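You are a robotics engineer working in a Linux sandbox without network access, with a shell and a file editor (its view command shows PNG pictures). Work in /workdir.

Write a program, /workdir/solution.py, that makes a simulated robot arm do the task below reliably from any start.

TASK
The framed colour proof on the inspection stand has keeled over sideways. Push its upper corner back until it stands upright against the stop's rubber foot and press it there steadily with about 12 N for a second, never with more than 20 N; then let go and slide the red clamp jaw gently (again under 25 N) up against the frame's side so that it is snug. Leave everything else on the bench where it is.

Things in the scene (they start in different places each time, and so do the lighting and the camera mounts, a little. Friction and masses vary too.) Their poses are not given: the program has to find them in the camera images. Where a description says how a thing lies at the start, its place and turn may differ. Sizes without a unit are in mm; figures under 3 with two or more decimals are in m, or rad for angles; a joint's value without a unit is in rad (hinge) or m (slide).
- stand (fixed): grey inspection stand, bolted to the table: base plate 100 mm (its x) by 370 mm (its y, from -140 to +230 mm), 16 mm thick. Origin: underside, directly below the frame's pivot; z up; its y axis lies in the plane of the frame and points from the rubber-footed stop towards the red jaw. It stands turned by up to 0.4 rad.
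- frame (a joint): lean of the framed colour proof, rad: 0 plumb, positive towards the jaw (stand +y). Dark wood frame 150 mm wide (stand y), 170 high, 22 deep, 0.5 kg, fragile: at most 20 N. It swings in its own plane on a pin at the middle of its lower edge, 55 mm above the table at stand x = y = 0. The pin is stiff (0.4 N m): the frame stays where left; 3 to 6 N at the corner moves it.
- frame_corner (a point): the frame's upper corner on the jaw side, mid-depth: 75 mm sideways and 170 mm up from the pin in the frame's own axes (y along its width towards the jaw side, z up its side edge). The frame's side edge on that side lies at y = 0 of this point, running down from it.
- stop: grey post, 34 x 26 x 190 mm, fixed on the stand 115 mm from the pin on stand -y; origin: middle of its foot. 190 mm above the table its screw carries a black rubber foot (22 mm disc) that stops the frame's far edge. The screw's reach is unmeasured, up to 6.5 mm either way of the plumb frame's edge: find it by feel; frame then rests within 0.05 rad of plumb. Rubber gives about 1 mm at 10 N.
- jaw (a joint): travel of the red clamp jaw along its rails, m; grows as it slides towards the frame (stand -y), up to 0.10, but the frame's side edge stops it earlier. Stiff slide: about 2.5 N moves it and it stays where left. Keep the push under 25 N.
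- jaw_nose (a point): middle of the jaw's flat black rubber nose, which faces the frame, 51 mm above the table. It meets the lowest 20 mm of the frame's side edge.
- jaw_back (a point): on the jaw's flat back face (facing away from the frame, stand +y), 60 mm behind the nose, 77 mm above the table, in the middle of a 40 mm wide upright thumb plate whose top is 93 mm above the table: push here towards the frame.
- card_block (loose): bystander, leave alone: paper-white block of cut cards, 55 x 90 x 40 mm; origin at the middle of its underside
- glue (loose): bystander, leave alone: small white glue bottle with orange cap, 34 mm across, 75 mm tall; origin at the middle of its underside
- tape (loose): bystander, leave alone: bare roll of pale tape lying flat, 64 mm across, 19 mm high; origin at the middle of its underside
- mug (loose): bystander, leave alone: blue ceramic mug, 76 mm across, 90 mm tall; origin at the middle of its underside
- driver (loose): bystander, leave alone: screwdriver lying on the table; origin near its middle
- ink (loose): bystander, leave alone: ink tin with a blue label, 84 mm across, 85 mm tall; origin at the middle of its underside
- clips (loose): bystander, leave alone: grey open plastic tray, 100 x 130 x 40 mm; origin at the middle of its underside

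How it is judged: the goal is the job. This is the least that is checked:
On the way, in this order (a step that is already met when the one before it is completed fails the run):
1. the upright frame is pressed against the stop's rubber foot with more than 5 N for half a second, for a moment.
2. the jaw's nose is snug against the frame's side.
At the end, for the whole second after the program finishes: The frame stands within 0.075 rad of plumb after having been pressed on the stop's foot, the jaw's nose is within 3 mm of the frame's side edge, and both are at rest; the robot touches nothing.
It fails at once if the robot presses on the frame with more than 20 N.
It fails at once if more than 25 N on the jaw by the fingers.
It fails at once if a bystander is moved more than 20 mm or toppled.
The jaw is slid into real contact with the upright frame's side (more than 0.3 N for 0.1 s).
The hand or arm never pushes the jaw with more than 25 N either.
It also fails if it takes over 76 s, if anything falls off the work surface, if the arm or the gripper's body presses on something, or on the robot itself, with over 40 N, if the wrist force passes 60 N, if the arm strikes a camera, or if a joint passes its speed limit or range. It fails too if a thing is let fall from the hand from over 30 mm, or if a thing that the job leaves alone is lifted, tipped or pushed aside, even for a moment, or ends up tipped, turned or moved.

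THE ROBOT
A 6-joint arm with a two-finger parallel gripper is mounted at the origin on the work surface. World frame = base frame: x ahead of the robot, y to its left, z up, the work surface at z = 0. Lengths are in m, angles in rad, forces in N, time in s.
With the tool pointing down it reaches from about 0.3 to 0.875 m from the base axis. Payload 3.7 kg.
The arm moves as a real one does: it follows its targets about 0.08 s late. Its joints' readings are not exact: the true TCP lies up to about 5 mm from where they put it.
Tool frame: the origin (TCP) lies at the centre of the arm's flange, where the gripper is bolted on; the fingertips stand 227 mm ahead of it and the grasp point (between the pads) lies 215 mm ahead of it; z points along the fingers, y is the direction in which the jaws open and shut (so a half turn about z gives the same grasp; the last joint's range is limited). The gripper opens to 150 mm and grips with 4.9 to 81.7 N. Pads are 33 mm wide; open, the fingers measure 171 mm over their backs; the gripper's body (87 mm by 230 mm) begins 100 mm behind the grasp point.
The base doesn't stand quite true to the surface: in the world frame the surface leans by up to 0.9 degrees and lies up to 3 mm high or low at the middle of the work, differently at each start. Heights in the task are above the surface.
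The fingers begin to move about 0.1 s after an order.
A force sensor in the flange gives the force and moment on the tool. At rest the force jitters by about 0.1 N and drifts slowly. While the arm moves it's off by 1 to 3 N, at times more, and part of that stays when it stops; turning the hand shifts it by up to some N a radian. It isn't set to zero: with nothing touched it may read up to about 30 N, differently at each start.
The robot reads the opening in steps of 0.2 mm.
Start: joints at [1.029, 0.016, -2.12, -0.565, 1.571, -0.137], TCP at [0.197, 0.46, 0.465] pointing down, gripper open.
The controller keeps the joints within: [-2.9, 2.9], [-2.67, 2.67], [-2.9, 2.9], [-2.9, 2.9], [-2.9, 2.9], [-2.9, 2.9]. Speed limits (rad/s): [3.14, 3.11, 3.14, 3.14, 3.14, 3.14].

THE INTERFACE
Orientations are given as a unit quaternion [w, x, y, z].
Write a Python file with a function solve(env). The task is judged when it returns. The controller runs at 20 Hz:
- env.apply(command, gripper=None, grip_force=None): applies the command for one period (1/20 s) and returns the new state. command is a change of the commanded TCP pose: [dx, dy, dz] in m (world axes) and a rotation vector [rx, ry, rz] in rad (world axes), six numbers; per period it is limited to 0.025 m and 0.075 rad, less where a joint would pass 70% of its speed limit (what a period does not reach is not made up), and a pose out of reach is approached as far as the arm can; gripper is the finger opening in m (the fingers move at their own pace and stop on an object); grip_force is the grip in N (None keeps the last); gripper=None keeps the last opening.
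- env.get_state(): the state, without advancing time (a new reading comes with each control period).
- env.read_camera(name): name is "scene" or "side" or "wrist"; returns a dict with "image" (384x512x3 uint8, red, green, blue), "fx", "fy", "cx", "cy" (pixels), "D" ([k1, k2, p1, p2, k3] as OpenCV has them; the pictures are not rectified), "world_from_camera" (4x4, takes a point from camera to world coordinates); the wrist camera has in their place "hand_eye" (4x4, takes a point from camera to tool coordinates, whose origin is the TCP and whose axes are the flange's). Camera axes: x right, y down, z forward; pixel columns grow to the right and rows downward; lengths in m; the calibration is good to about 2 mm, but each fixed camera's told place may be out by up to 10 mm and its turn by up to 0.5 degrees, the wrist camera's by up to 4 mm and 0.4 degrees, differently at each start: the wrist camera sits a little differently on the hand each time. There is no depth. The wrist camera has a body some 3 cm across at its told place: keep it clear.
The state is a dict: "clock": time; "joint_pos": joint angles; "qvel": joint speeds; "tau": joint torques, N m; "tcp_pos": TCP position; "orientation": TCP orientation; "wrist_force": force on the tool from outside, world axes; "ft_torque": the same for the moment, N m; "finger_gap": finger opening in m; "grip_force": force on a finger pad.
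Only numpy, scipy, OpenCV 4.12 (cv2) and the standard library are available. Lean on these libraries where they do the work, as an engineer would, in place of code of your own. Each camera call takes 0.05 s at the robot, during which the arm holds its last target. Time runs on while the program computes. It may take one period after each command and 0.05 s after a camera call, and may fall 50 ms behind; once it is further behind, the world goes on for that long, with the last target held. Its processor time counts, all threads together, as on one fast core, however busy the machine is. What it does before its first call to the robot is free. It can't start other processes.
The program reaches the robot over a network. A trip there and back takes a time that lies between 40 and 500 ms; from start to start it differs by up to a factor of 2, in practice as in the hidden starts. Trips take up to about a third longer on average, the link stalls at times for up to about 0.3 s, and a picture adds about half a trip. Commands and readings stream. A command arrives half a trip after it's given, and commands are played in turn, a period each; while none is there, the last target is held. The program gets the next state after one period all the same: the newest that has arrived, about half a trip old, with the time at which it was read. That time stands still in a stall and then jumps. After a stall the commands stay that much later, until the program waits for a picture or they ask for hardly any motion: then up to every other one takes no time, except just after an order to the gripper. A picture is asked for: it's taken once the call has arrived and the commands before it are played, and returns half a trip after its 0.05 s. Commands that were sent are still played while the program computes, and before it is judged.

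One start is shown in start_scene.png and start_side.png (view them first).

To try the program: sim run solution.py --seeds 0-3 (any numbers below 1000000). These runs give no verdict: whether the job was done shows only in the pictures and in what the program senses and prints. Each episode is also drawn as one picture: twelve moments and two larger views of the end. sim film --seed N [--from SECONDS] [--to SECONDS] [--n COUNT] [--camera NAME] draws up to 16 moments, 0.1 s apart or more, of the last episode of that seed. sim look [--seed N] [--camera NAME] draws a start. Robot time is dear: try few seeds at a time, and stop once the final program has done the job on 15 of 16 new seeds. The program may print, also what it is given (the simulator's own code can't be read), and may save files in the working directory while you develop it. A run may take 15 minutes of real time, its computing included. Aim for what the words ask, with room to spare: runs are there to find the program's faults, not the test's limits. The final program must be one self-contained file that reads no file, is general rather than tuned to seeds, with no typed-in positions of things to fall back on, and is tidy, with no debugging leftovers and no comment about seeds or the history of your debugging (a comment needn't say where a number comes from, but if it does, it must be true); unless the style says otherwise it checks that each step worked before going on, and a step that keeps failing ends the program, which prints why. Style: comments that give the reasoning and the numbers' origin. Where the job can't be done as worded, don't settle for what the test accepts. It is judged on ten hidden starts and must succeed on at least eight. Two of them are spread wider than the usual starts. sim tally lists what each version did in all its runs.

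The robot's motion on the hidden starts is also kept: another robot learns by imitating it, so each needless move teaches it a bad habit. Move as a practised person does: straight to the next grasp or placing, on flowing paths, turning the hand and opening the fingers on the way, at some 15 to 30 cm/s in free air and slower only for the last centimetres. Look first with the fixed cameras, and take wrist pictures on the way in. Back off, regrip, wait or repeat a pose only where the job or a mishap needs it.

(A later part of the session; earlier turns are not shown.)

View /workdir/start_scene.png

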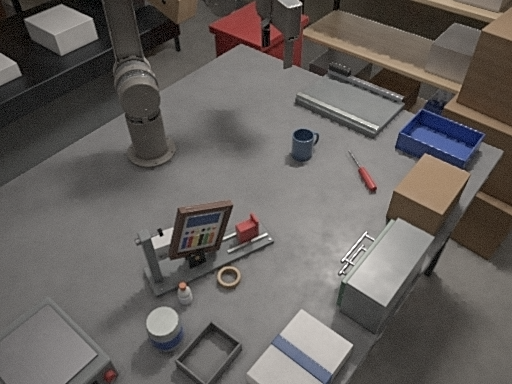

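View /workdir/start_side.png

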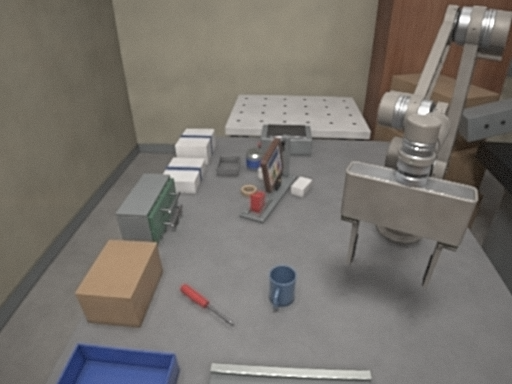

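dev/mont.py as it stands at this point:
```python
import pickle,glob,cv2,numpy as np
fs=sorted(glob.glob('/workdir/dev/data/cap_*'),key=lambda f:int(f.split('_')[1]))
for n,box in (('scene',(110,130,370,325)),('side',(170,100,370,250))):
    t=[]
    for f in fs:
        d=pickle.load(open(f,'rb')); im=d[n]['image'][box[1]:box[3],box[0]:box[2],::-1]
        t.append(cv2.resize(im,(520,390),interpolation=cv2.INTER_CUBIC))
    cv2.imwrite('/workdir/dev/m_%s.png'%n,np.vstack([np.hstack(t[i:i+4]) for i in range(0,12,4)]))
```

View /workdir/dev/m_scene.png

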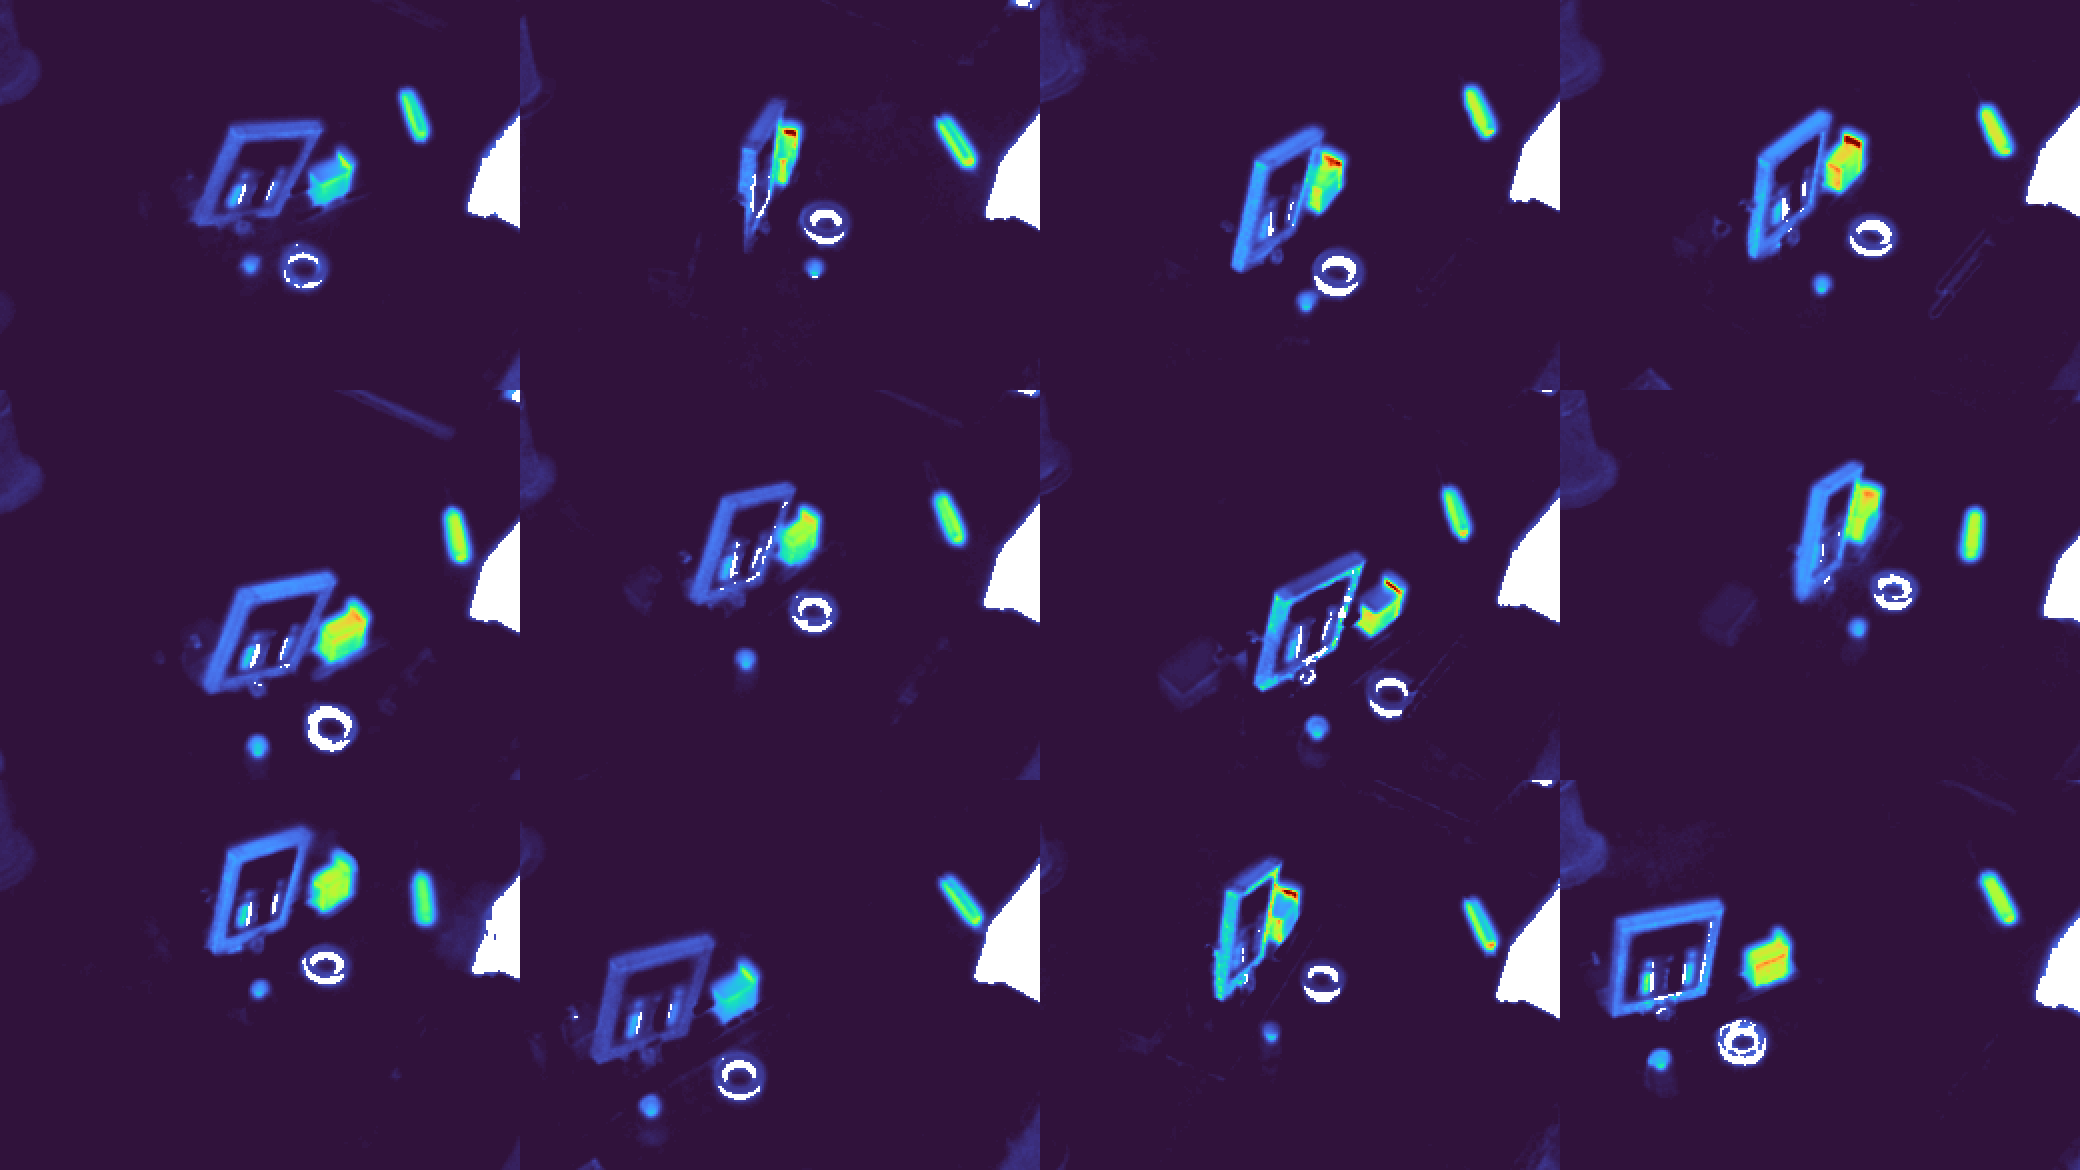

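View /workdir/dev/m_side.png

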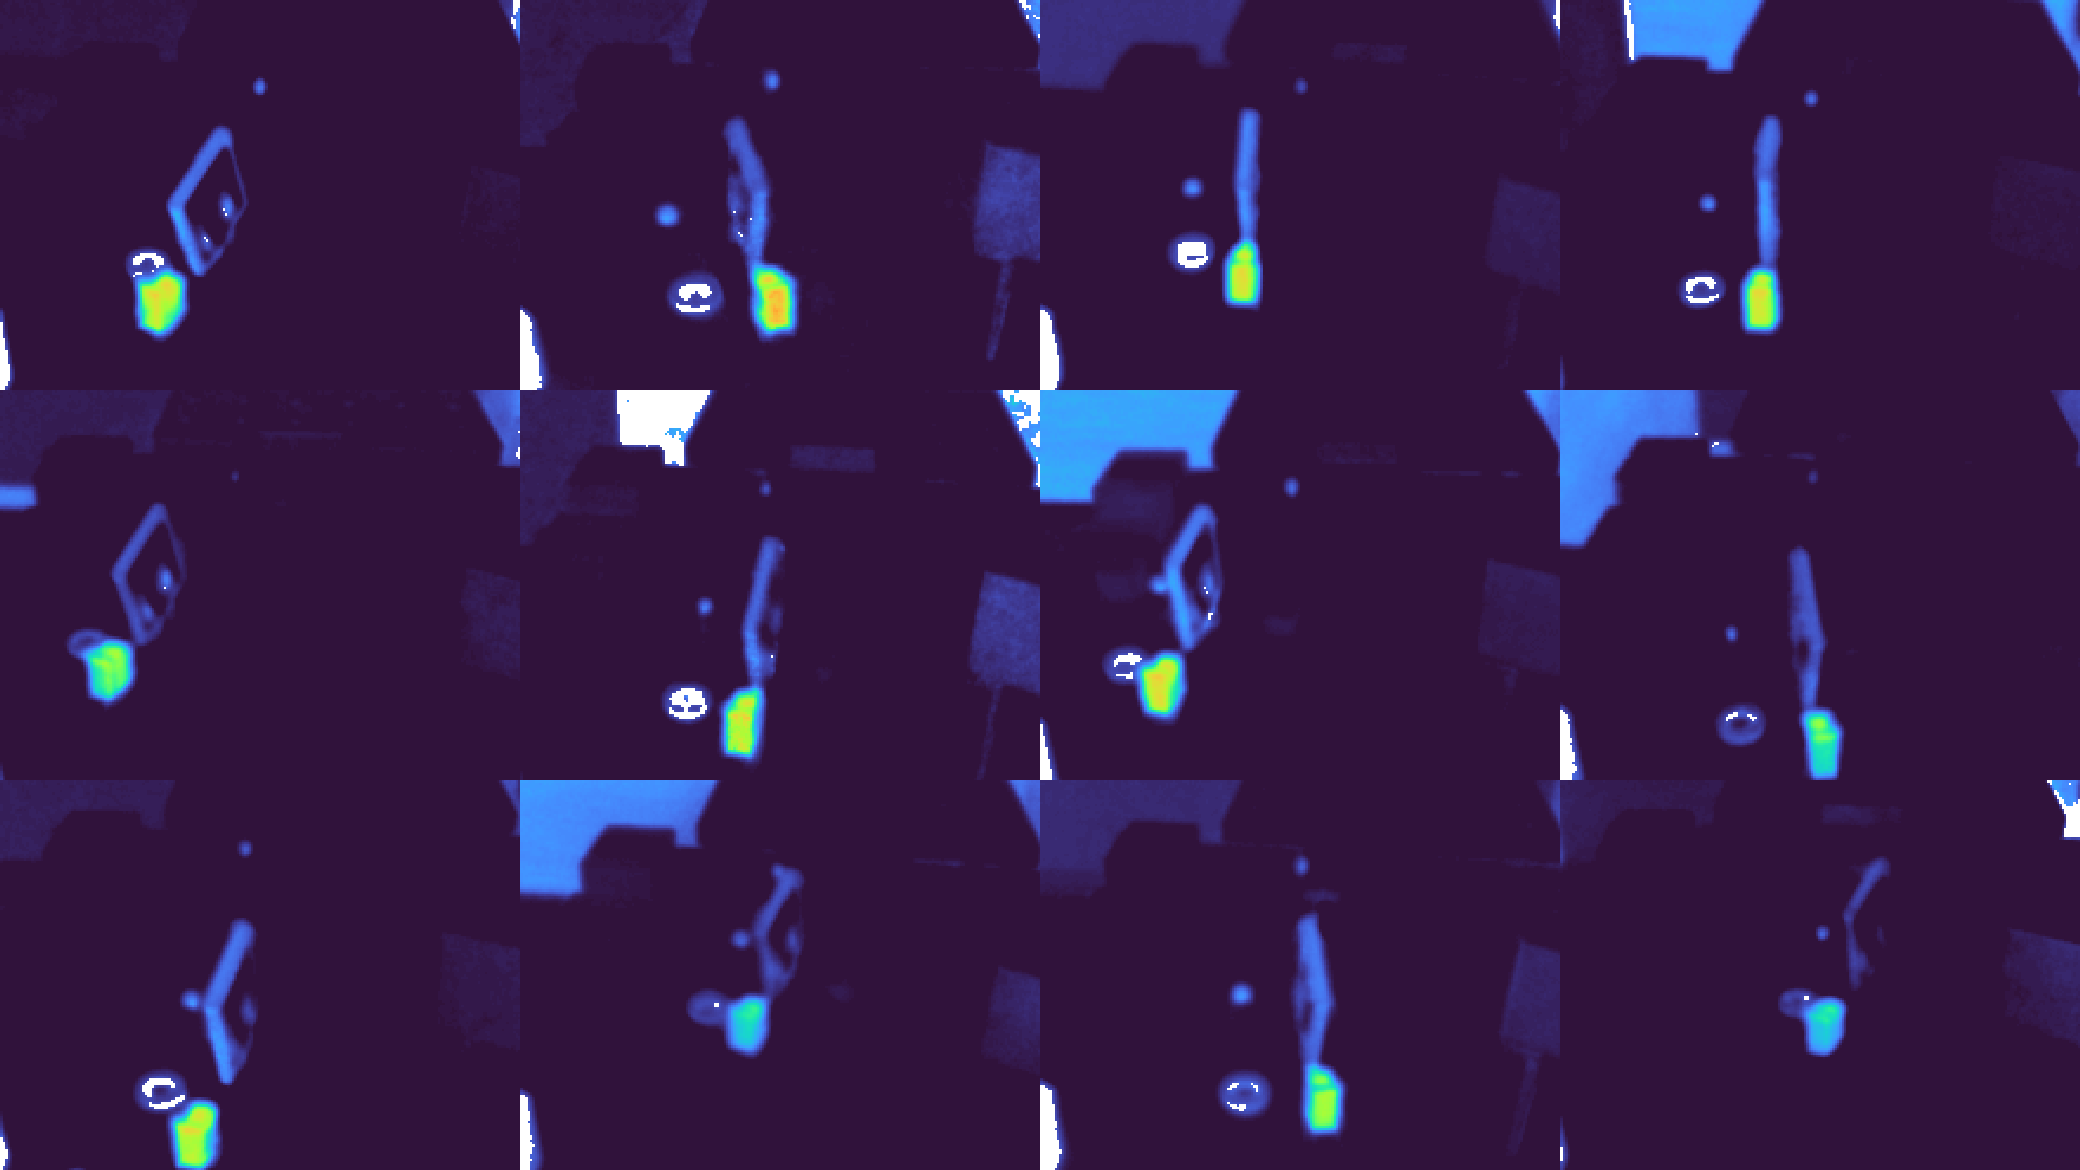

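```bash
cd /workdir; cat > dev/coarse.py <<'E'
import numpy as np, cv2
from scipy.spatial.transform import Rotation as Rot
from scipy.optimize import minimize
class View:
    def __init__(s,shot,T=None):
        s.T=np.array(shot['world_from_camera'] if T is None else T)
        s.f=np.array([shot['fx'],shot['fy']]); s.c=np.array([shot['cx'],shot['cy']]); s.D=np.array(shot['D'],float)
        s.K=np.array([[s.f[0],0,s.c[0]],[0,s.f[1],s.c[1]],[0,0,1]])
        s.image=shot['image']
        L=np.log(cv2.GaussianBlur(s.image.astype(np.float32),(0,0),.7)+4)
        rg=L[...,0]-L[...,1]; gb=L[...,1]-L[...,2]
        rg-=np.median(rg[::4,::4]); gb-=np.median(gb[::4,::4])
        s.rg=rg
        s.red=((rg>.35)&(gb<.4*rg)).astype(np.uint8)
        s.wood=cv2.GaussianBlur((np.clip(rg/.15,0,1)*(gb<.9*rg)).astype(np.float32),(0,0),2.)
    def project(s,P):
        q=(P-s.T[:3,3])@s.T[:3,:3]; n=q[...,:2]/q[...,2:]
        return n*(1+s.D[0]*(n*n).sum(-1,keepdims=True))*s.f+s.c
    def onplane(s,uv,z):
        n=cv2.undistortPoints(np.array(uv,float).reshape(1,1,2),s.K,s.D).ravel()
        d=s.T[:3,:3]@np.r_[n,1]; return s.T[:3,3]+d*(z-s.T[2,3])/d[2]
def samp(m,uv):
    u=np.clip(np.rint(uv[...,0]),0,511).astype(int); v=np.clip(np.rint(uv[...,1]),0,383).astype(int); return m[v,u]
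def rim(m):
    t=np.linspace(0,1,6,endpoint=False)[:,None]; c=np.array([[-.075-m,-m],[.075+m,-m],[.075+m,.17+m],[-.075-m,.17+m]])
    return np.vstack([c[i]+t*(c[(i+1)%4]-c[i]) for i in range(4)])
def coarse(views):
    cands=[]
    for v in views:
        n,_,st,ce=cv2.connectedComponentsWithStats(v.red)
        for i in range(1,n):
            if 60<st[i,4]<1500:
                p=v.onplane(ce[i],.058)
                if .25<np.hypot(*p[:2])<.95 and all(samp(cv2.dilate(w.red,np.ones((15,15))),w.project(p)) for w in views): cands.append(p)
    yaw,lean,dist=[g.ravel()[:,None] for g in np.meshgrid(np.arange(-np.pi,np.pi,.06),np.arange(.05,.5,.08),np.arange(.12,.225,.015))]
    best=(-9,)
    for p in cands:
        def pts(r,x):
            y=r[:,0]*np.cos(lean)+r[:,1]*np.sin(lean)-dist; z=.055-r[:,0]*np.sin(lean)+r[:,1]*np.cos(lean)
            return np.stack([p[0]-np.sin(yaw)*y+x*np.cos(yaw),p[1]+np.cos(yaw)*y+x*np.sin(yaw),z],-1)
        A=pts(rim(-.007),0); B=pts(rim(.035),0)
        sc=sum(samp(v.wood,v.project(A)).mean(1)-samp(v.wood,v.project(B)).mean(1) for v in views)
        i=sc.argmax(); a,l,d=yaw[i,0],lean[i,0],dist[i,0]
        if sc[i]>best[0]: best=(sc[i],p[0]+np.sin(a)*d,p[1]-np.cos(a)*d,a,l,d)
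    return best,len(cands)
if __name__=='__main__':
    import pickle,glob,time
    for f in sorted(glob.glob('/workdir/dev/data/cap_*'),key=lambda f:int(f.split('_')[1])):
        d=pickle.load(open(f,'rb')); t=time.process_time(); b,n=coarse([View(d['scene']),View(d['side'])]); print(np.round(b,3),n,time.process_time()-t)
E
python3 dev/coarse.py
(sed '/^if __name__/,$d' dev/coarse.py; cat <<'E'
import pickle,os
def Rof(s): return Rot.from_quat(s['orientation'],scalar_first=True)
def solve(env):
    d={'scene':env.read_camera('scene'),'side':env.read_camera('side')}
    b,_=coarse([View(d['scene']),View(d['side'])]); _,x,y,a,l,ds=b; print(b)
    S=Rot.from_euler('z',a); al=np.radians(20)
    R=S*Rot.from_matrix(np.array([[0,np.cos(al),-np.sin(al)],[1,0,0],[0,-np.sin(al),-np.cos(al)]]).T)
    s=env.get_state(); R0=Rof(s); p0=np.array(s['tcp_pos']); log=[]
    cur=[p0,R0]
    def go(tip,R,T,g):
        p0,R0=cur; p1=np.array([x,y,0])+S.apply(tip)-R.apply([0,0,.227]); rv=(R*R0.inv()).as_rotvec()
        n=int(T*20); u=np.linspace(0,1,n+1); u=u**3*(10-15*u+6*u*u)
        for du in np.diff(u): log.append(env.apply(np.r_[(p1-p0)*du,rv*du],gripper=g))
        cur[:]=p1,R
    cy=.075*np.cos(l)+.17*np.sin(l)
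    for k,tip in enumerate(([-.06,cy+.06,.27],[.08,cy+.10,.16])):
        go(tip,R,2.5 if k==0 else 1.5,0.)
        for i in range(10): log.append(env.apply(np.zeros(6)))
        d['wrist%d'%k]=env.read_camera('wrist'); d['st%d'%k]=env.get_state()
        print(d['st%d'%k]['tcp_pos']-cur[0])
    d['log']=log; d['b']=b
    pickle.dump(d,open('/workdir/dev/data/hov_%d.pkl'%round(x*1e4),'wb'))
E
) > dev/hov.py; sim run dev/hov.py --seeds 0-1; ls dev/data/hov*
```

```text
[ 0.942  0.55  -0.003 -0.442  0.37   0.165] 3 0.4273737999999998
[ 0.585  0.555 -0.001  0.338  0.29   0.135] 2 0.26444644100000003
[ 0.822  0.594 -0.076  0.038  0.29   0.165] 2 0.2231177299999998
[ 0.912  0.568 -0.07   0.038  0.21   0.165] 2 0.254265202
[ 0.866  0.631 -0.073 -0.322  0.29   0.15 ] 3 0.3084486169999998
[ 0.742  0.505  0.004 -0.082  0.37   0.165] 3 0.309168557
[ 1.075  0.655 -0.086 -0.202  0.21   0.165] 2 0.238463855
[0.567 0.528 0.032 0.278 0.45  0.18 ] 2 0.2264539809999997
[ 1.145  0.504  0.089 -0.262  0.21   0.18 ] 4 0.4131839430000004
[ 0.605  0.508 -0.171 -0.262  0.37   0.165] 2 0.22170782799999955
[0.863 0.493 0.016 0.158 0.29  0.18 ] 2 0.24912297299999953
[ 0.836  0.399 -0.162 -0.382  0.21   0.18 ] 2 0.21942199699999954
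seed 0: ran (7.11 s)
  peaks (forces smoothed over 0.04 s; joint_speed as a share of its limit): {'wrist_N': 0.72, 'joint_speed': 0.19}
  printed:
    (np.float32(0.9416911), np.float64(0.5503930919790445), np.float64(-0.0028978601107652324), np.float64(-0.4415926535897907), np.float64(0.37), np.float64(0.16500000000000004))
    [4.00592369e-05 2.89999789e-04 5.24704740e-04]
    [3.94622288e-05 2.16144859e-04 7.73112477e-04]
seed 1: ran (6.92 s)
  peaks (forces smoothed over 0.04 s; joint_speed as a share of its limit): {'wrist_N': 0.8, 'joint_speed': 0.32}
  printed:
    (np.float32(0.58511925), np.float64(0.5554690945585373), np.float64(-0.001039645949348078), np.float64(0.33840734641021), np.float64(0.29), np.float64(0.135))
    [3.80603101e-05 2.90681058e-04 5.09423639e-04]
    [9.58193377e-05 1.68639287e-04 6.32062230e-04]
seed 0 drawn, picture: /workdir/pics/film_14_0.png
seed 1 drawn, picture: /workdir/pics/film_14_1.png
2 run
dev/data/hov_5504.pkl
dev/data/hov_5555.pkl
```

```bash
cd /workdir; cat > dev/v.py <<'E'
import pickle,glob,cv2,numpy as np
rows=[]
np.set_printoptions(precision=2,suppress=True,linewidth=150)
for f in sorted(glob.glob('dev/data/hov*')):
    d=pickle.load(open(f,'rb'))
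    rows.append(np.hstack([cv2.resize(d['wrist%d'%k]['image'][...,::-1],None,fx=2,fy=2,interpolation=cv2.INTER_CUBIC) for k in (0,1)]))
    for s in d['log'][::4]: print('%.2f'%s['clock'],s['tcp_pos']*1000,s['wrist_force'],s['ft_torque'],'%.4f'%s['finger_gap'])
cv2.imwrite('dev/m.png',np.vstack(rows))
E
python3 dev/v.py
```

View /workdir/dev/m.png

View /workdir/pics/film_14_0.png

```text
0.42 [196.77 459.4  464.87] [ 2.35  4.06 -6.97] [ 0.09 -0.13 -0.05] 0.1499
0.62 [196.79 459.39 464.87] [ 2.45  4.02 -6.81] [ 0.1  -0.1  -0.04] 0.1451
0.82 [200.95 457.47 465.18] [ 1.34  4.82 -6.8 ] [ 0.16 -0.09 -0.05] 0.1119
1.02 [216.8  450.22 466.12] [ 2.05  4.72 -7.47] [ 0.15 -0.07 -0.04] 0.0766
1.21 [245.91 436.64 467.59] [ 2.43  5.31 -7.77] [ 0.19 -0.1  -0.04] 0.0427
1.41 [289.67 415.65 470.91] [ 1.68  5.71 -7.86] [ 0.24 -0.14 -0.03] 0.0073
1.62 [347.3  388.61 473.69] [ 1.93  4.8  -7.08] [ 0.27 -0.18 -0.05] 0.0005
1.82 [408.58 359.89 476.55] [ 2.18  4.59 -8.74] [ 0.32 -0.24 -0.06] 0.0005
2.02 [469.46 331.35 479.26] [ 1.98  4.27 -8.03] [ 0.38 -0.26 -0.04] 0.0005
2.22 [523.84 305.85 481.59] [ 1.01  3.32 -8.59] [ 0.41 -0.31 -0.03] 0.0005
2.42 [566.67 285.78 483.37] [ 2.61  4.01 -8.56] [ 0.45 -0.33 -0.02] 0.0005
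2.62 [594.9  272.55 484.51] [ 2.68  3.95 -8.74] [ 0.5  -0.37 -0.03] 0.0005
2.82 [608.22 266.94 484.34] [ 2.44  3.79 -8.71] [ 0.49 -0.36 -0.04] 0.0005
3.01 [610.92 266.19 484.04] [ 2.38  4.22 -8.53] [ 0.53 -0.35 -0.05] 0.0005
3.22 [610.96 266.19 484.06] [ 2.59  4.12 -8.53] [ 0.53 -0.34 -0.04] 0.0005
3.61 [611.18 266.27 483.83] [ 2.02  4.25 -8.71] [ 0.53 -0.35 -0.02] 0.0005
3.82 [611.44 266.21 483.61] [ 2.41  4.16 -8.35] [ 0.53 -0.33 -0.03] 0.0005
4.02 [617.84 265.11 478.96] [ 1.02  5.17 -7.92] [ 0.54 -0.27 -0.08] 0.0005
4.22 [638.02 261.79 463.57] [ 2.51  3.62 -7.67] [ 0.53 -0.32 -0.06] 0.0005
4.42 [669.72 256.45 438.69] [ 1.29  4.68 -8.44] [ 0.55 -0.32 -0.04] 0.0005
4.62 [705.15 250.45 410.86] [ 1.58  3.63 -8.74] [ 0.53 -0.32 -0.04] 0.0005
4.82 [734.75 245.41 387.45] [ 2.62  3.66 -9.22] [ 0.51 -0.38 -0.01] 0.0005
5.02 [751.02 242.78 375.11] [ 2.17  3.67 -9.22] [ 0.52 -0.36 -0.03] 0.0005
5.21 [754.77 242.51 373.9 ] [ 1.61  3.43 -8.49] [ 0.51 -0.33 -0.03] 0.0005
5.42 [754.81 242.51 374.02] [ 1.65  3.64 -8.49] [ 0.49 -0.32 -0.06] 0.0005
0.31 [196.77 459.4  464.86] [ 0.43 -4.27 -1.9 ] [-0.05  0.02 -0.07] 0.1499
0.50 [196.77 459.35 464.96] [ 0.42 -4.29 -1.65] [-0.03  0.02 -0.04] 0.1416
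0.69 [199.54 456.65 465.81] [ 0.25 -3.75 -2.39] [-0.03  0.03 -0.04] 0.1090
0.90 [209.4  445.92 466.54] [ 0.41 -2.95 -1.53] [ 0.01  0.03 -0.04] 0.0722
1.10 [225.84 427.93 468.07] [-0.1  -3.38 -2.12] [ 0.04  0.03 -0.05] 0.0368
1.30 [249.82 401.64 470.2 ] [ 0.22 -2.99 -0.12] [ 0.09  0.02 -0.03] 0.0037
1.47 [274.2  374.93 472.47] [ 1.48 -2.33 -2.44] [ 0.12  0.03 -0.04] 0.0005
1.70 [308.91 336.88 475.55] [ 0.24 -2.93 -1.96] [ 0.18  0.07 -0.03] 0.0005
1.90 [340.36 302.16 477.84] [ 2.16 -2.29 -1.07] [ 0.21  0.06 -0.03] 0.0005
2.10 [368.14 271.02 481.23] [ 1.56 -1.71 -1.56] [ 0.24  0.07 -0.02] 0.0005
2.31 [390.92 246.04 482.98] [ 1.97 -1.61 -1.07] [ 0.27  0.07 -0.01] 0.0005
2.50 [404.57 231.11 484.01] [ 1.5  -1.1  -1.69] [ 0.3   0.09 -0.01] 0.0005
2.70 [411.53 223.93 484.32] [ 1.29 -1.31 -1.3 ] [ 0.31  0.12 -0.01] 0.0005
2.90 [413.09 222.77 484.05] [ 0.93 -0.79 -1.87] [ 0.33  0.1  -0.03] 0.0005
3.10 [413.16 222.79 483.91] [ 0.68 -0.75 -1.43] [ 0.33  0.12 -0.03] 0.0005
3.48 [413.23 222.79 483.82] [ 1.02 -0.64 -1.55] [ 0.32  0.12 -0.02] 0.0005
3.67 [413.71 222.92 483.39] [ 0.7  -1.05 -1.57] [ 0.31  0.14 -0.01] 0.0005
3.88 [419.75 226.6  477.88] [ 0.58 -1.3  -1.23] [ 0.29  0.15 -0.04] 0.0005
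4.08 [437.32 239.25 461.78] [ 0.98 -0.73 -1.58] [ 0.31  0.14 -0.04] 0.0005
4.28 [464.03 258.16 436.56] [ 1.93 -1.25 -1.17] [ 0.33  0.13 -0.04] 0.0005
4.47 [493.24 278.82 408.83] [ 1.35 -1.69 -1.26] [0.34 0.1  0.  ] 0.0005
4.67 [516.97 295.64 386.25] [ 1.89 -1.66 -1.85] [ 0.37  0.09 -0.02] 0.0005
4.88 [529.66 304.79 374.67] [ 2.08 -1.48 -1.03] [ 0.36  0.08 -0.03] 0.0005
5.08 [532.02 306.75 373.78] [ 1.3  -1.65 -1.28] [ 0.34  0.12 -0.01] 0.0005
5.28 [531.99 306.81 373.79] [ 1.28 -1.45 -1.29] [ 0.33  0.14 -0.02] 0.0005
```

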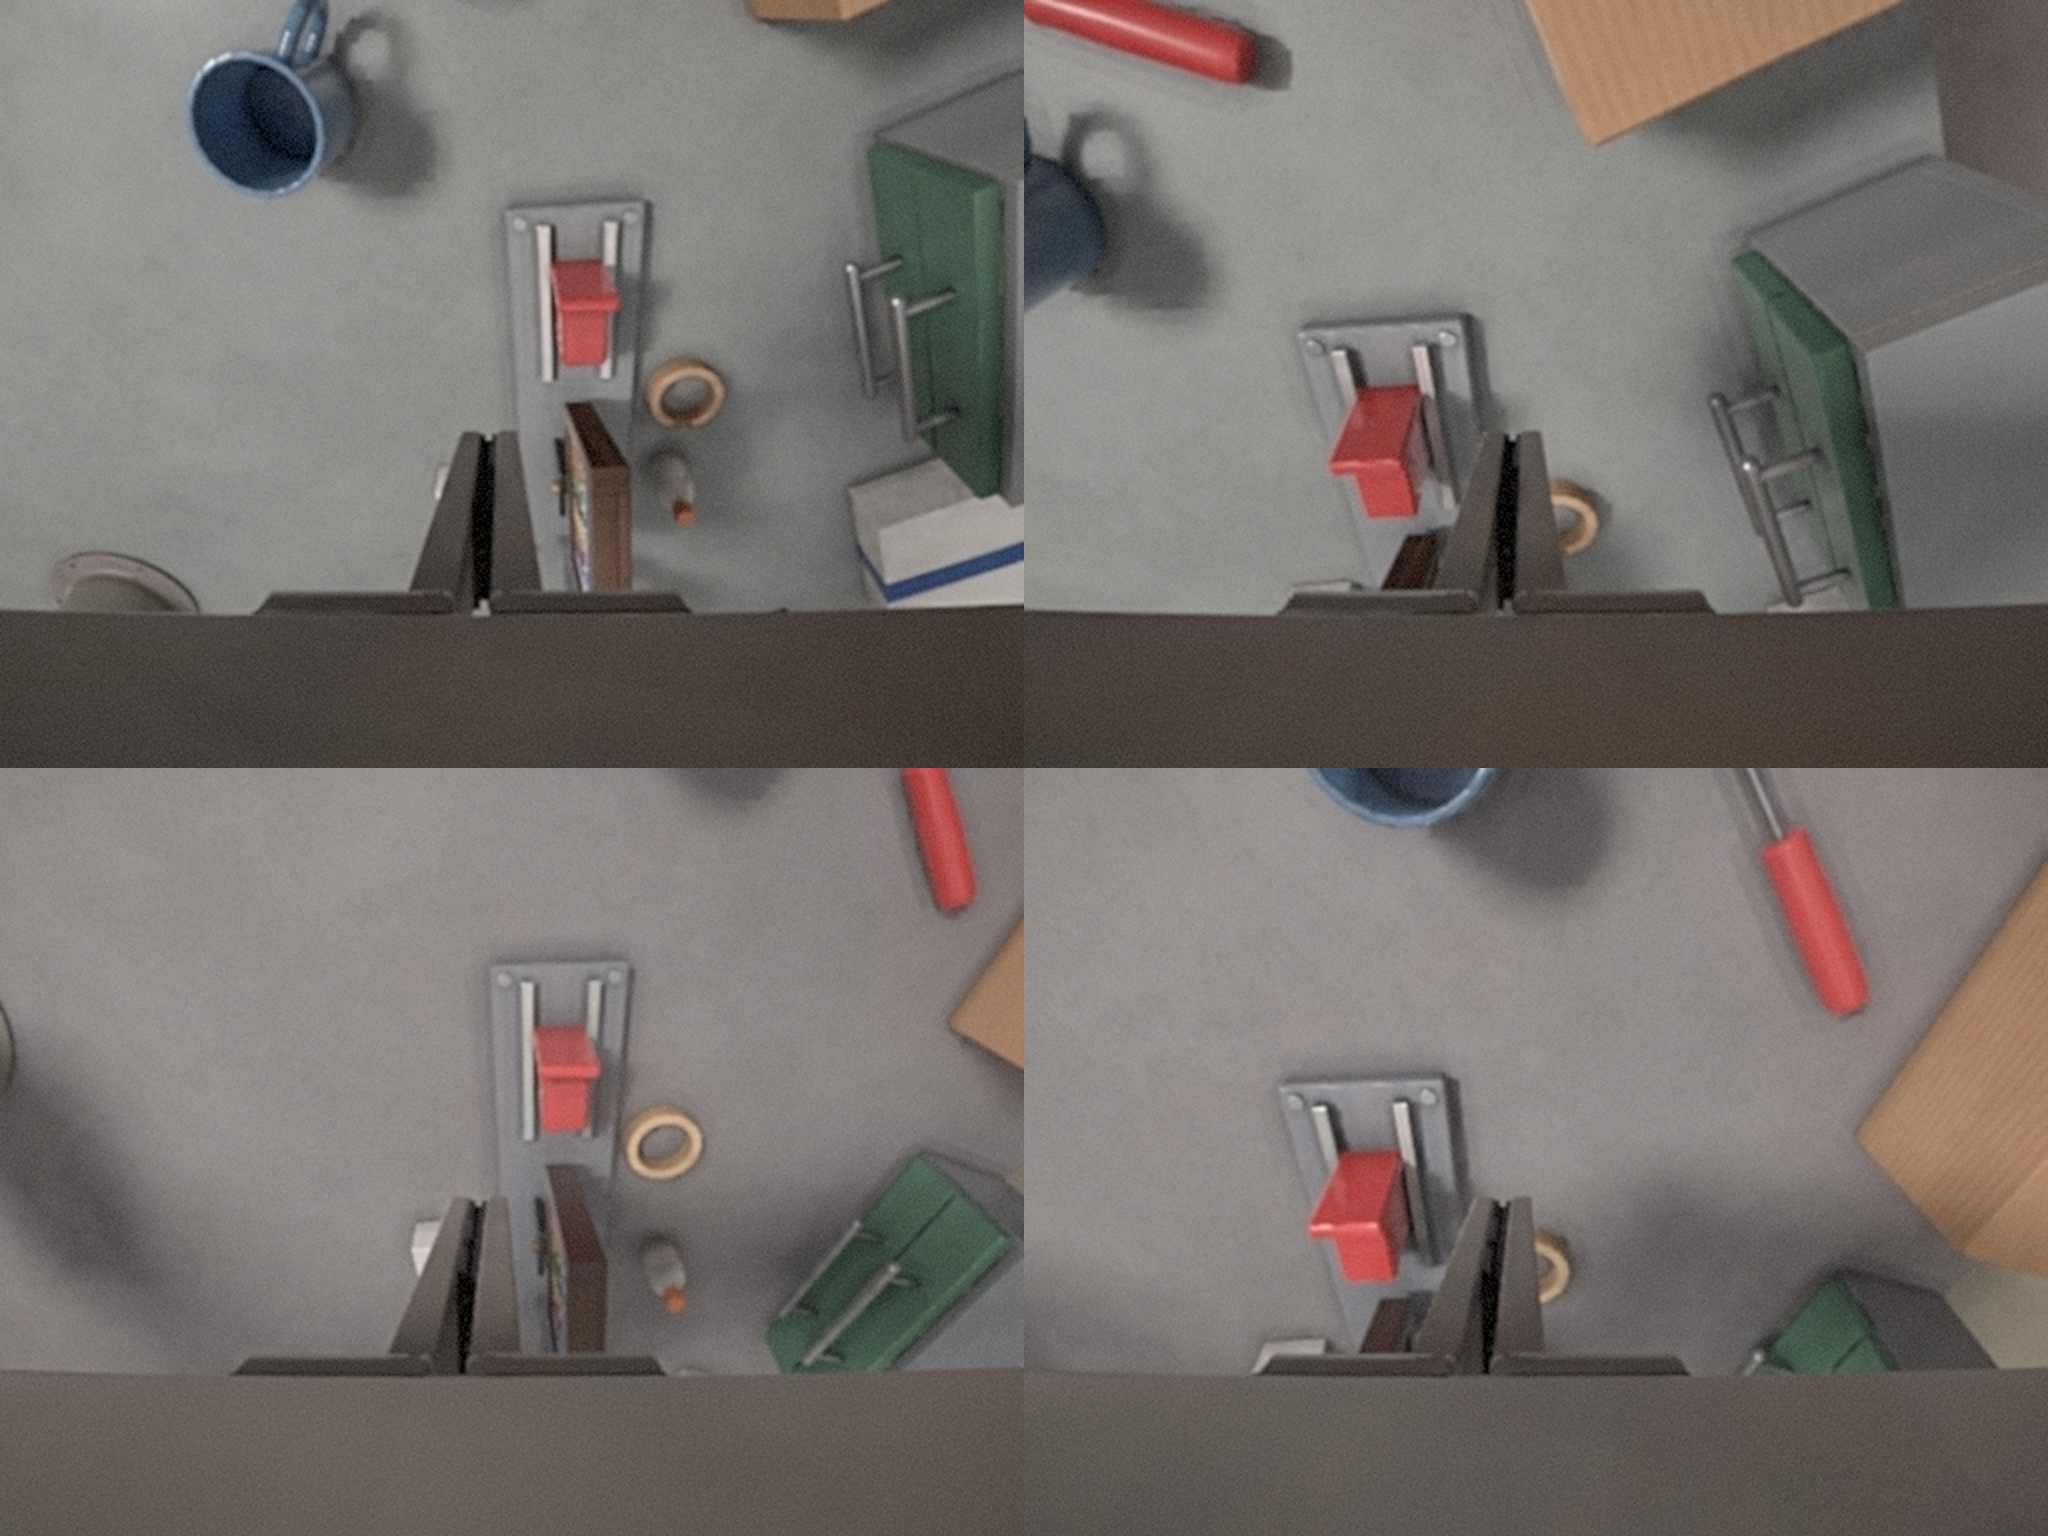

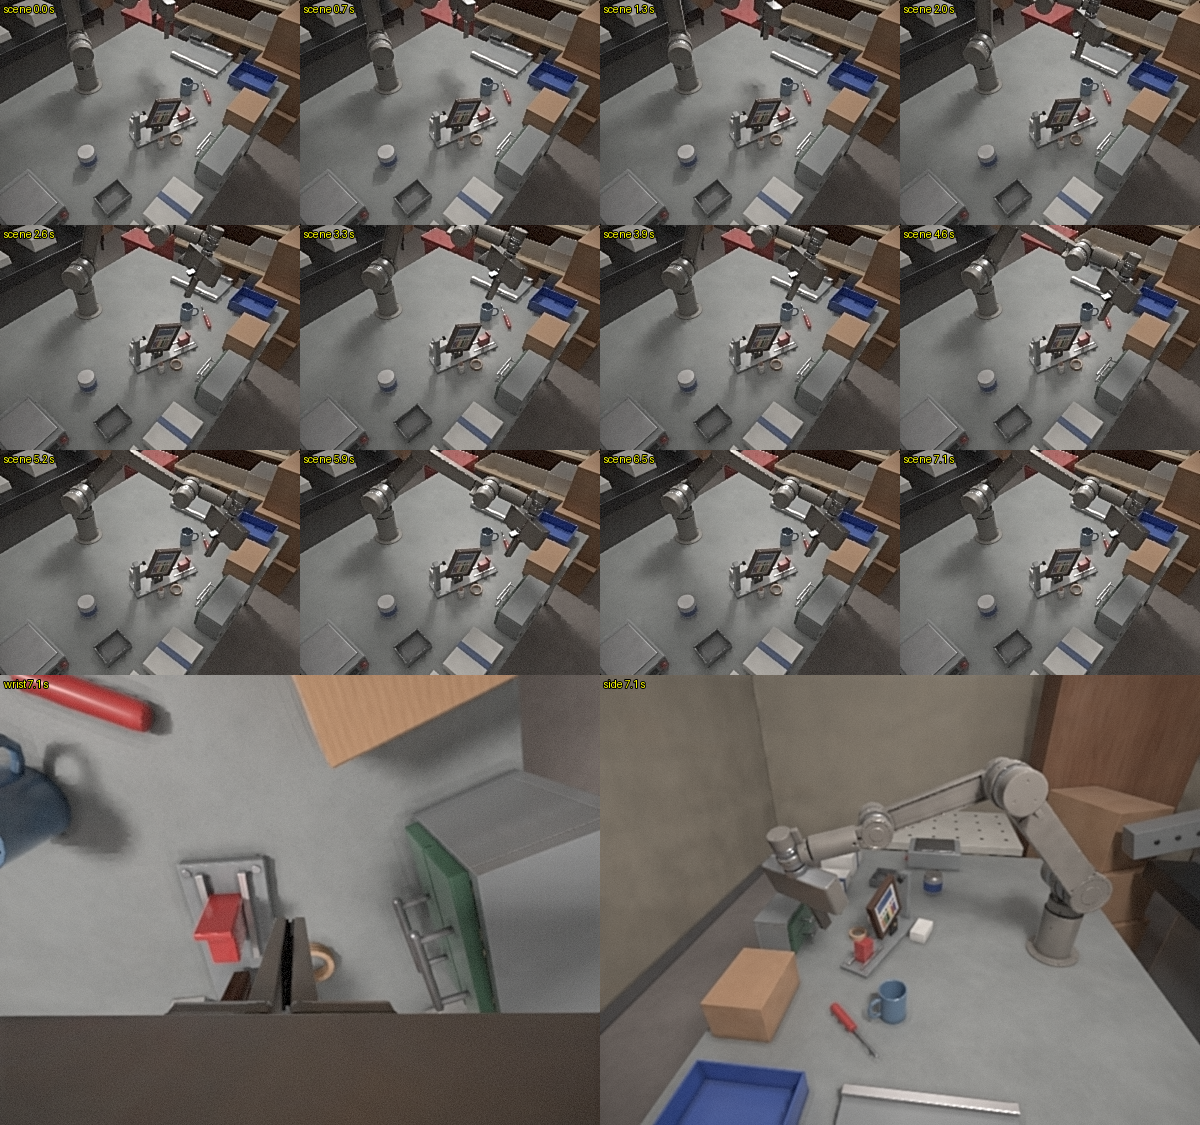

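```bash
cd /workdir; cat > dev/vision.py <<'E'
# ---------------------------------------------------------------- the scene, from the task text
PIN_Z = 0.055
FRAME_HALF_WIDTH, FRAME_HEIGHT, FRAME_HALF_DEPTH = 0.075, 0.170, 0.011
JAW_LENGTH = 0.060                      # nose to back face
# Each part is a box (low corner, high corner). The frame's is about its pin, the jaw's about the
# foot of its back face, the others about the stand's origin.
FRAME_BOX = ((-FRAME_HALF_DEPTH, -FRAME_HALF_WIDTH, 0), (FRAME_HALF_DEPTH, FRAME_HALF_WIDTH, FRAME_HEIGHT))
BASE_BOX = ((-0.050, -0.140, 0), (0.050, 0.230, 0.016))
POST_BOX = ((-0.017, -0.128, 0.016), (0.017, -0.102, 0.206))
PLATE_BOX = ((-0.020, -0.010, 0.020), (0.020, 0, 0.093))
SLIDER_BOX = ((-0.016, -0.056, 0.020), (0.016, -0.010, 0.075))
# What the hand hides from the wrist camera, in tool axes, with a few mm to spare: body, shut fingers.
HAND_BOXES = (((-0.052, -0.2, 0.03), (0.052, 0.2, 0.125)), ((-0.022, -0.019, 0.1), (0.022, 0.019, 0.232)))


class Failure(Exception):
    """A step did not work; the message says why."""


def transform(rotation, position):
    matrix = np.eye(4)
    matrix[:3, :3], matrix[:3, 3] = rotation.as_matrix(), position
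    return matrix


def apply(matrix, points):
    return points @ matrix[:3, :3].T + matrix[:3, 3]


def tool_pose(state):
    return Rotation.from_quat(state["orientation"], scalar_first=True), np.array(state["tcp_pos"])


# ---------------------------------------------------------------- seeing
class View:
    """One picture with its calibration. A wrist picture needs the arm's state as well."""

    def __init__(self, shot, state=None):
        self.K = np.array([[shot["fx"], 0, shot["cx"]], [0, shot["fy"], shot["cy"]], [0, 0, 1]])
        self.D = np.array(shot["D"], float)
        if state is None:
            self.pose, self.hidden_by = np.array(shot["world_from_camera"]), []
            self.sigma = np.repeat([0.006, 0.005], 3)
        else:
            tool = transform(*tool_pose(state))
            self.pose, self.hidden_by = tool @ shot["hand_eye"], [(tool, box) for box in HAND_BOXES]
            self.sigma = np.repeat([0.002, 0.004], 3)
        # Log colour ratios don't change with shade; the medians are the grey bench, so taking them
        # off removes the lamps' tint. Wood then has a redness of 0.1 to 0.3, the jaw 0.4 and more.
        log = np.log(cv2.GaussianBlur(shot["image"].astype(np.float32), (0, 0), 0.7) + 4)
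        redness, yellowness = log[..., 0] - log[..., 1], log[..., 1] - log[..., 2]
        self.redness = redness - np.median(redness[::4, ::4])
        self.yellowness = yellowness - np.median(yellowness[::4, ::4])
        self.grey = cv2.cvtColor(shot["image"], cv2.COLOR_RGB2GRAY).astype(np.float32)

    def project(self, points, pose=None):
        """World points to pixels (the lenses have radial distortion k1 only)."""
        pose = self.pose if pose is None else pose
        local = (points - pose[:3, 3]) @ pose[:3, :3]
        x, y = local[..., 0] / local[..., 2], local[..., 1] / local[..., 2]
        scale = 1 + self.D[0] * (x * x + y * y)
        return np.stack([self.K[0, 0] * x * scale + self.K[0, 2], self.K[1, 1] * y * scale + self.K[1, 2]], -1)

    def point_at_height(self, pixel, z):
        ray = self.pose[:3, :3] @ np.append(cv2.undistortPoints(np.reshape(pixel, (1, 1, 2)), self.K, self.D), 1)
        return self.pose[:3, 3] + ray * (z - self.pose[2, 3]) / ray[2]


def sample(image, pixels):
    """Image values at a 2-D array of pixel positions; zero outside the picture."""
    return cv2.remap(image, pixels.astype(np.float32), None, cv2.INTER_LINEAR)


class Stand:
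    """The stand's pose, the frame's lean and the stand y of the jaw's back face."""

    # The vector is x, y, yaw, lean, jaw_y, then the bench's height and its two tilts.
    def __init__(self, vector):
        self.vector = np.array(vector, float)
        x, y, yaw, self.lean, self.jaw_y, z, tilt_x, tilt_y = vector
        self.rotation = Rotation.from_euler("zxy", [yaw, tilt_x, tilt_y])
        self.pose = transform(self.rotation, [x, y, z])

    def parts(self):
        """(pose, box) of the frame, the jaw's thumb plate and slider, the base plate and the post."""
        frame = self.pose @ transform(Rotation.from_rotvec([-self.lean, 0, 0]), [0, 0, PIN_Z])
        jaw = self.pose.copy()
        jaw[:3, 3] += self.jaw_y * jaw[:3, 1]
        return [(frame, FRAME_BOX), (jaw, PLATE_BOX), (jaw, SLIDER_BOX), (self.pose, BASE_BOX), (self.pose, POST_BOX)]


def search_stand(views):
    """Rough stand from colour alone: try every red blob as the jaw, look for a wooden rim beside it."""
    jaws, woods = [], []
    for view in views:
        red = (view.redness > 0.3) & (view.yellowness < 0.4 * view.redness)
        _, _, stats, centres = cv2.connectedComponentsWithStats(red.astype(np.uint8))
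        for area, centre in zip(stats[1:, cv2.CC_STAT_AREA], centres[1:]):
            point = view.point_at_height(centre, 0.058)         # half way up the jaw
            if 40 < area < 2000 and 0.25 < np.hypot(*point[:2]) < 0.95:     # jaw-sized, near the arm's reach
                jaws.append(point)
        # Tape and cardboard are as red as the wood but yellower. The blur absorbs calibration error.
        wood = np.clip(view.redness / 0.15, 0, 1) * (view.yellowness < 0.9 * view.redness)
        woods.append(cv2.GaussianBlur(wood.astype(np.float32), (0, 0), 2))

    def ring(margin):
        w, low, high = FRAME_HALF_WIDTH + margin, -margin, FRAME_HEIGHT + margin
        corners = np.array([[-w, low], [w, low], [w, high], [-w, high], [-w, low]])
        return np.linspace(corners[:-1], corners[1:], 5, endpoint=False).reshape(-1, 2)

    # A frame is wood just inside its outline and not wood well outside of it.
    across, up = np.vstack([ring(-0.007), ring(0.035)]).T
    weights = np.repeat([1, -1], len(up) // 2) / (len(up) // 2 * len(views))

    def best(jaw, yaws, leans, distances):
        yaw, lean, distance = (g.reshape(-1, 1) for g in np.meshgrid(yaws, leans, distances))
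        y = across * np.cos(lean) + up * np.sin(lean) - distance
        z = PIN_Z - across * np.sin(lean) + up * np.cos(lean)
        points = np.stack([jaw[0] - y * np.sin(yaw), jaw[1] + y * np.cos(yaw), z], -1)
        scores = sum(sample(wood, view.project(points)) for view, wood in zip(views, woods)) @ weights
        i = scores.argmax()
        return scores[i], jaw, yaw[i, 0], lean[i, 0], distance[i, 0]

    found = []
    for jaw in jaws:
        _, _, yaw, _, _ = best(jaw, np.arange(-np.pi, np.pi, 0.08), [0.15, 0.35], [0.135, 0.165, 0.195])
        found.append(best(jaw, yaw + np.linspace(-0.12, 0.12, 7), np.arange(0.05, 0.6, 0.05), np.arange(0.11, 0.22, 0.012)))
    found.sort(key=lambda item: -item[0])
    # The middle of the red blob lies about 24 mm ahead of the jaw's back face.
    return [Stand([jaw[0] + distance * np.sin(yaw), jaw[1] - distance * np.cos(yaw), yaw, lean, distance + 0.024, 0, 0, 0])
            for score, jaw, yaw, lean, distance in found if score > 0.6 * found[0][0]], [f[0] for f in found]


def outline(pose, box, eye, spacing=0.008):
    """Points on a box's outline as seen from the eye, their edges' directions, in the box's axes."""
    low, high = box = np.array(box, float)
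    eye = apply(np.linalg.inv(pose), eye)
    faces_eye = np.array([eye < low, eye > high])
    points, tangents = [], []
    for axis, i, j in itertools.product(range(3), (0, 1), (0, 1)):
        a, b = (axis + 1) % 3, (axis + 2) % 3
        if faces_eye[i, a] != faces_eye[j, b]:
            count = max(1, round((high[axis] - low[axis]) / spacing) - 1)
            edge = np.empty((count, 3))
            edge[:, axis] = np.linspace(low[axis], high[axis], count + 2)[1:-1]
            edge[:, a], edge[:, b] = box[i, a], box[j, b]
            points.append(edge)
            tangents.append(np.tile(np.eye(3)[axis], (count, 1)))
    return np.vstack(points), np.vstack(tangents)


def hidden(points, eye, pose, box):
    """Which points' lines of sight pass through a box (slab test)."""
    inverse = np.linalg.inv(pose)
    eye = apply(inverse, eye)
    crossings = (np.array(box)[:, None] - eye) / (apply(inverse, points) - eye + 1e-12)
    enter, leave = crossings.min(0).max(1), crossings.max(0).min(1)
    return (enter < leave) & (enter < 1) & (leave > 0)
E
cat > dev/tri.py <<'E'
import sys; sys.path.insert(0,'dev')
import pickle,numpy as np,cv2
from coarse import *
d=pickle.load(open('dev/data/hov_5504.pkl','rb'))
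def W(k):
    s=d['st%d'%k]; T=np.eye(4); T[:3,:3]=Rot.from_quat(s['orientation'],scalar_first=True).as_matrix(); T[:3,3]=s['tcp_pos']; return View(d['wrist%d'%k],T@d['wrist%d'%k]['hand_eye'])
A,B=W(0),W(1)
def tri(a,b):
    M=np.zeros((3,3)); r=np.zeros(3)
    for v,u in ((A,np.array(a)/2-.25),(B,(np.array(b)-[1024,0])/2-.25)):
        o=v.T[:3,3]; e=v.onplane(u,0)-o; e/=np.linalg.norm(e); P=np.eye(3)-np.outer(e,e); M+=P; r+=P@o
    return np.linalg.solve(M,r).round(4)
print('cab top',tri((998,178),(1845,345)),'cab bottom',tri((872,146),(1738,260)),'plate top',tri((556,303),(1332,470)),'box',tri((845,19),(1600,142)))
E
python3 dev/tri.py; python3 - <<'E'
import pickle,cv2,numpy as np,glob
rows=[]
for f in sorted(glob.glob('/workdir/dev/data/hov*')):
    d=pickle.load(open(f,'rb'))
    rows.append(np.hstack([cv2.resize(d['wrist%d'%k]['image'][y:y+110,x:x+110,::-1],None,fx=6,fy=6,interpolation=cv2.INTER_CUBIC) for k,x,y in ((0,230,110),(1,125,175))]))
cv2.imwrite('/workdir/dev/m.png',np.vstack(rows))
E
```

View /workdir/dev/m.png

```text
cab top [0.8545 0.1497 0.1277] cab bottom [0.8447 0.1479 0.0157] plate top [0.6083 0.1639 0.092 ] box [0.7958 0.2543 0.1097]
```

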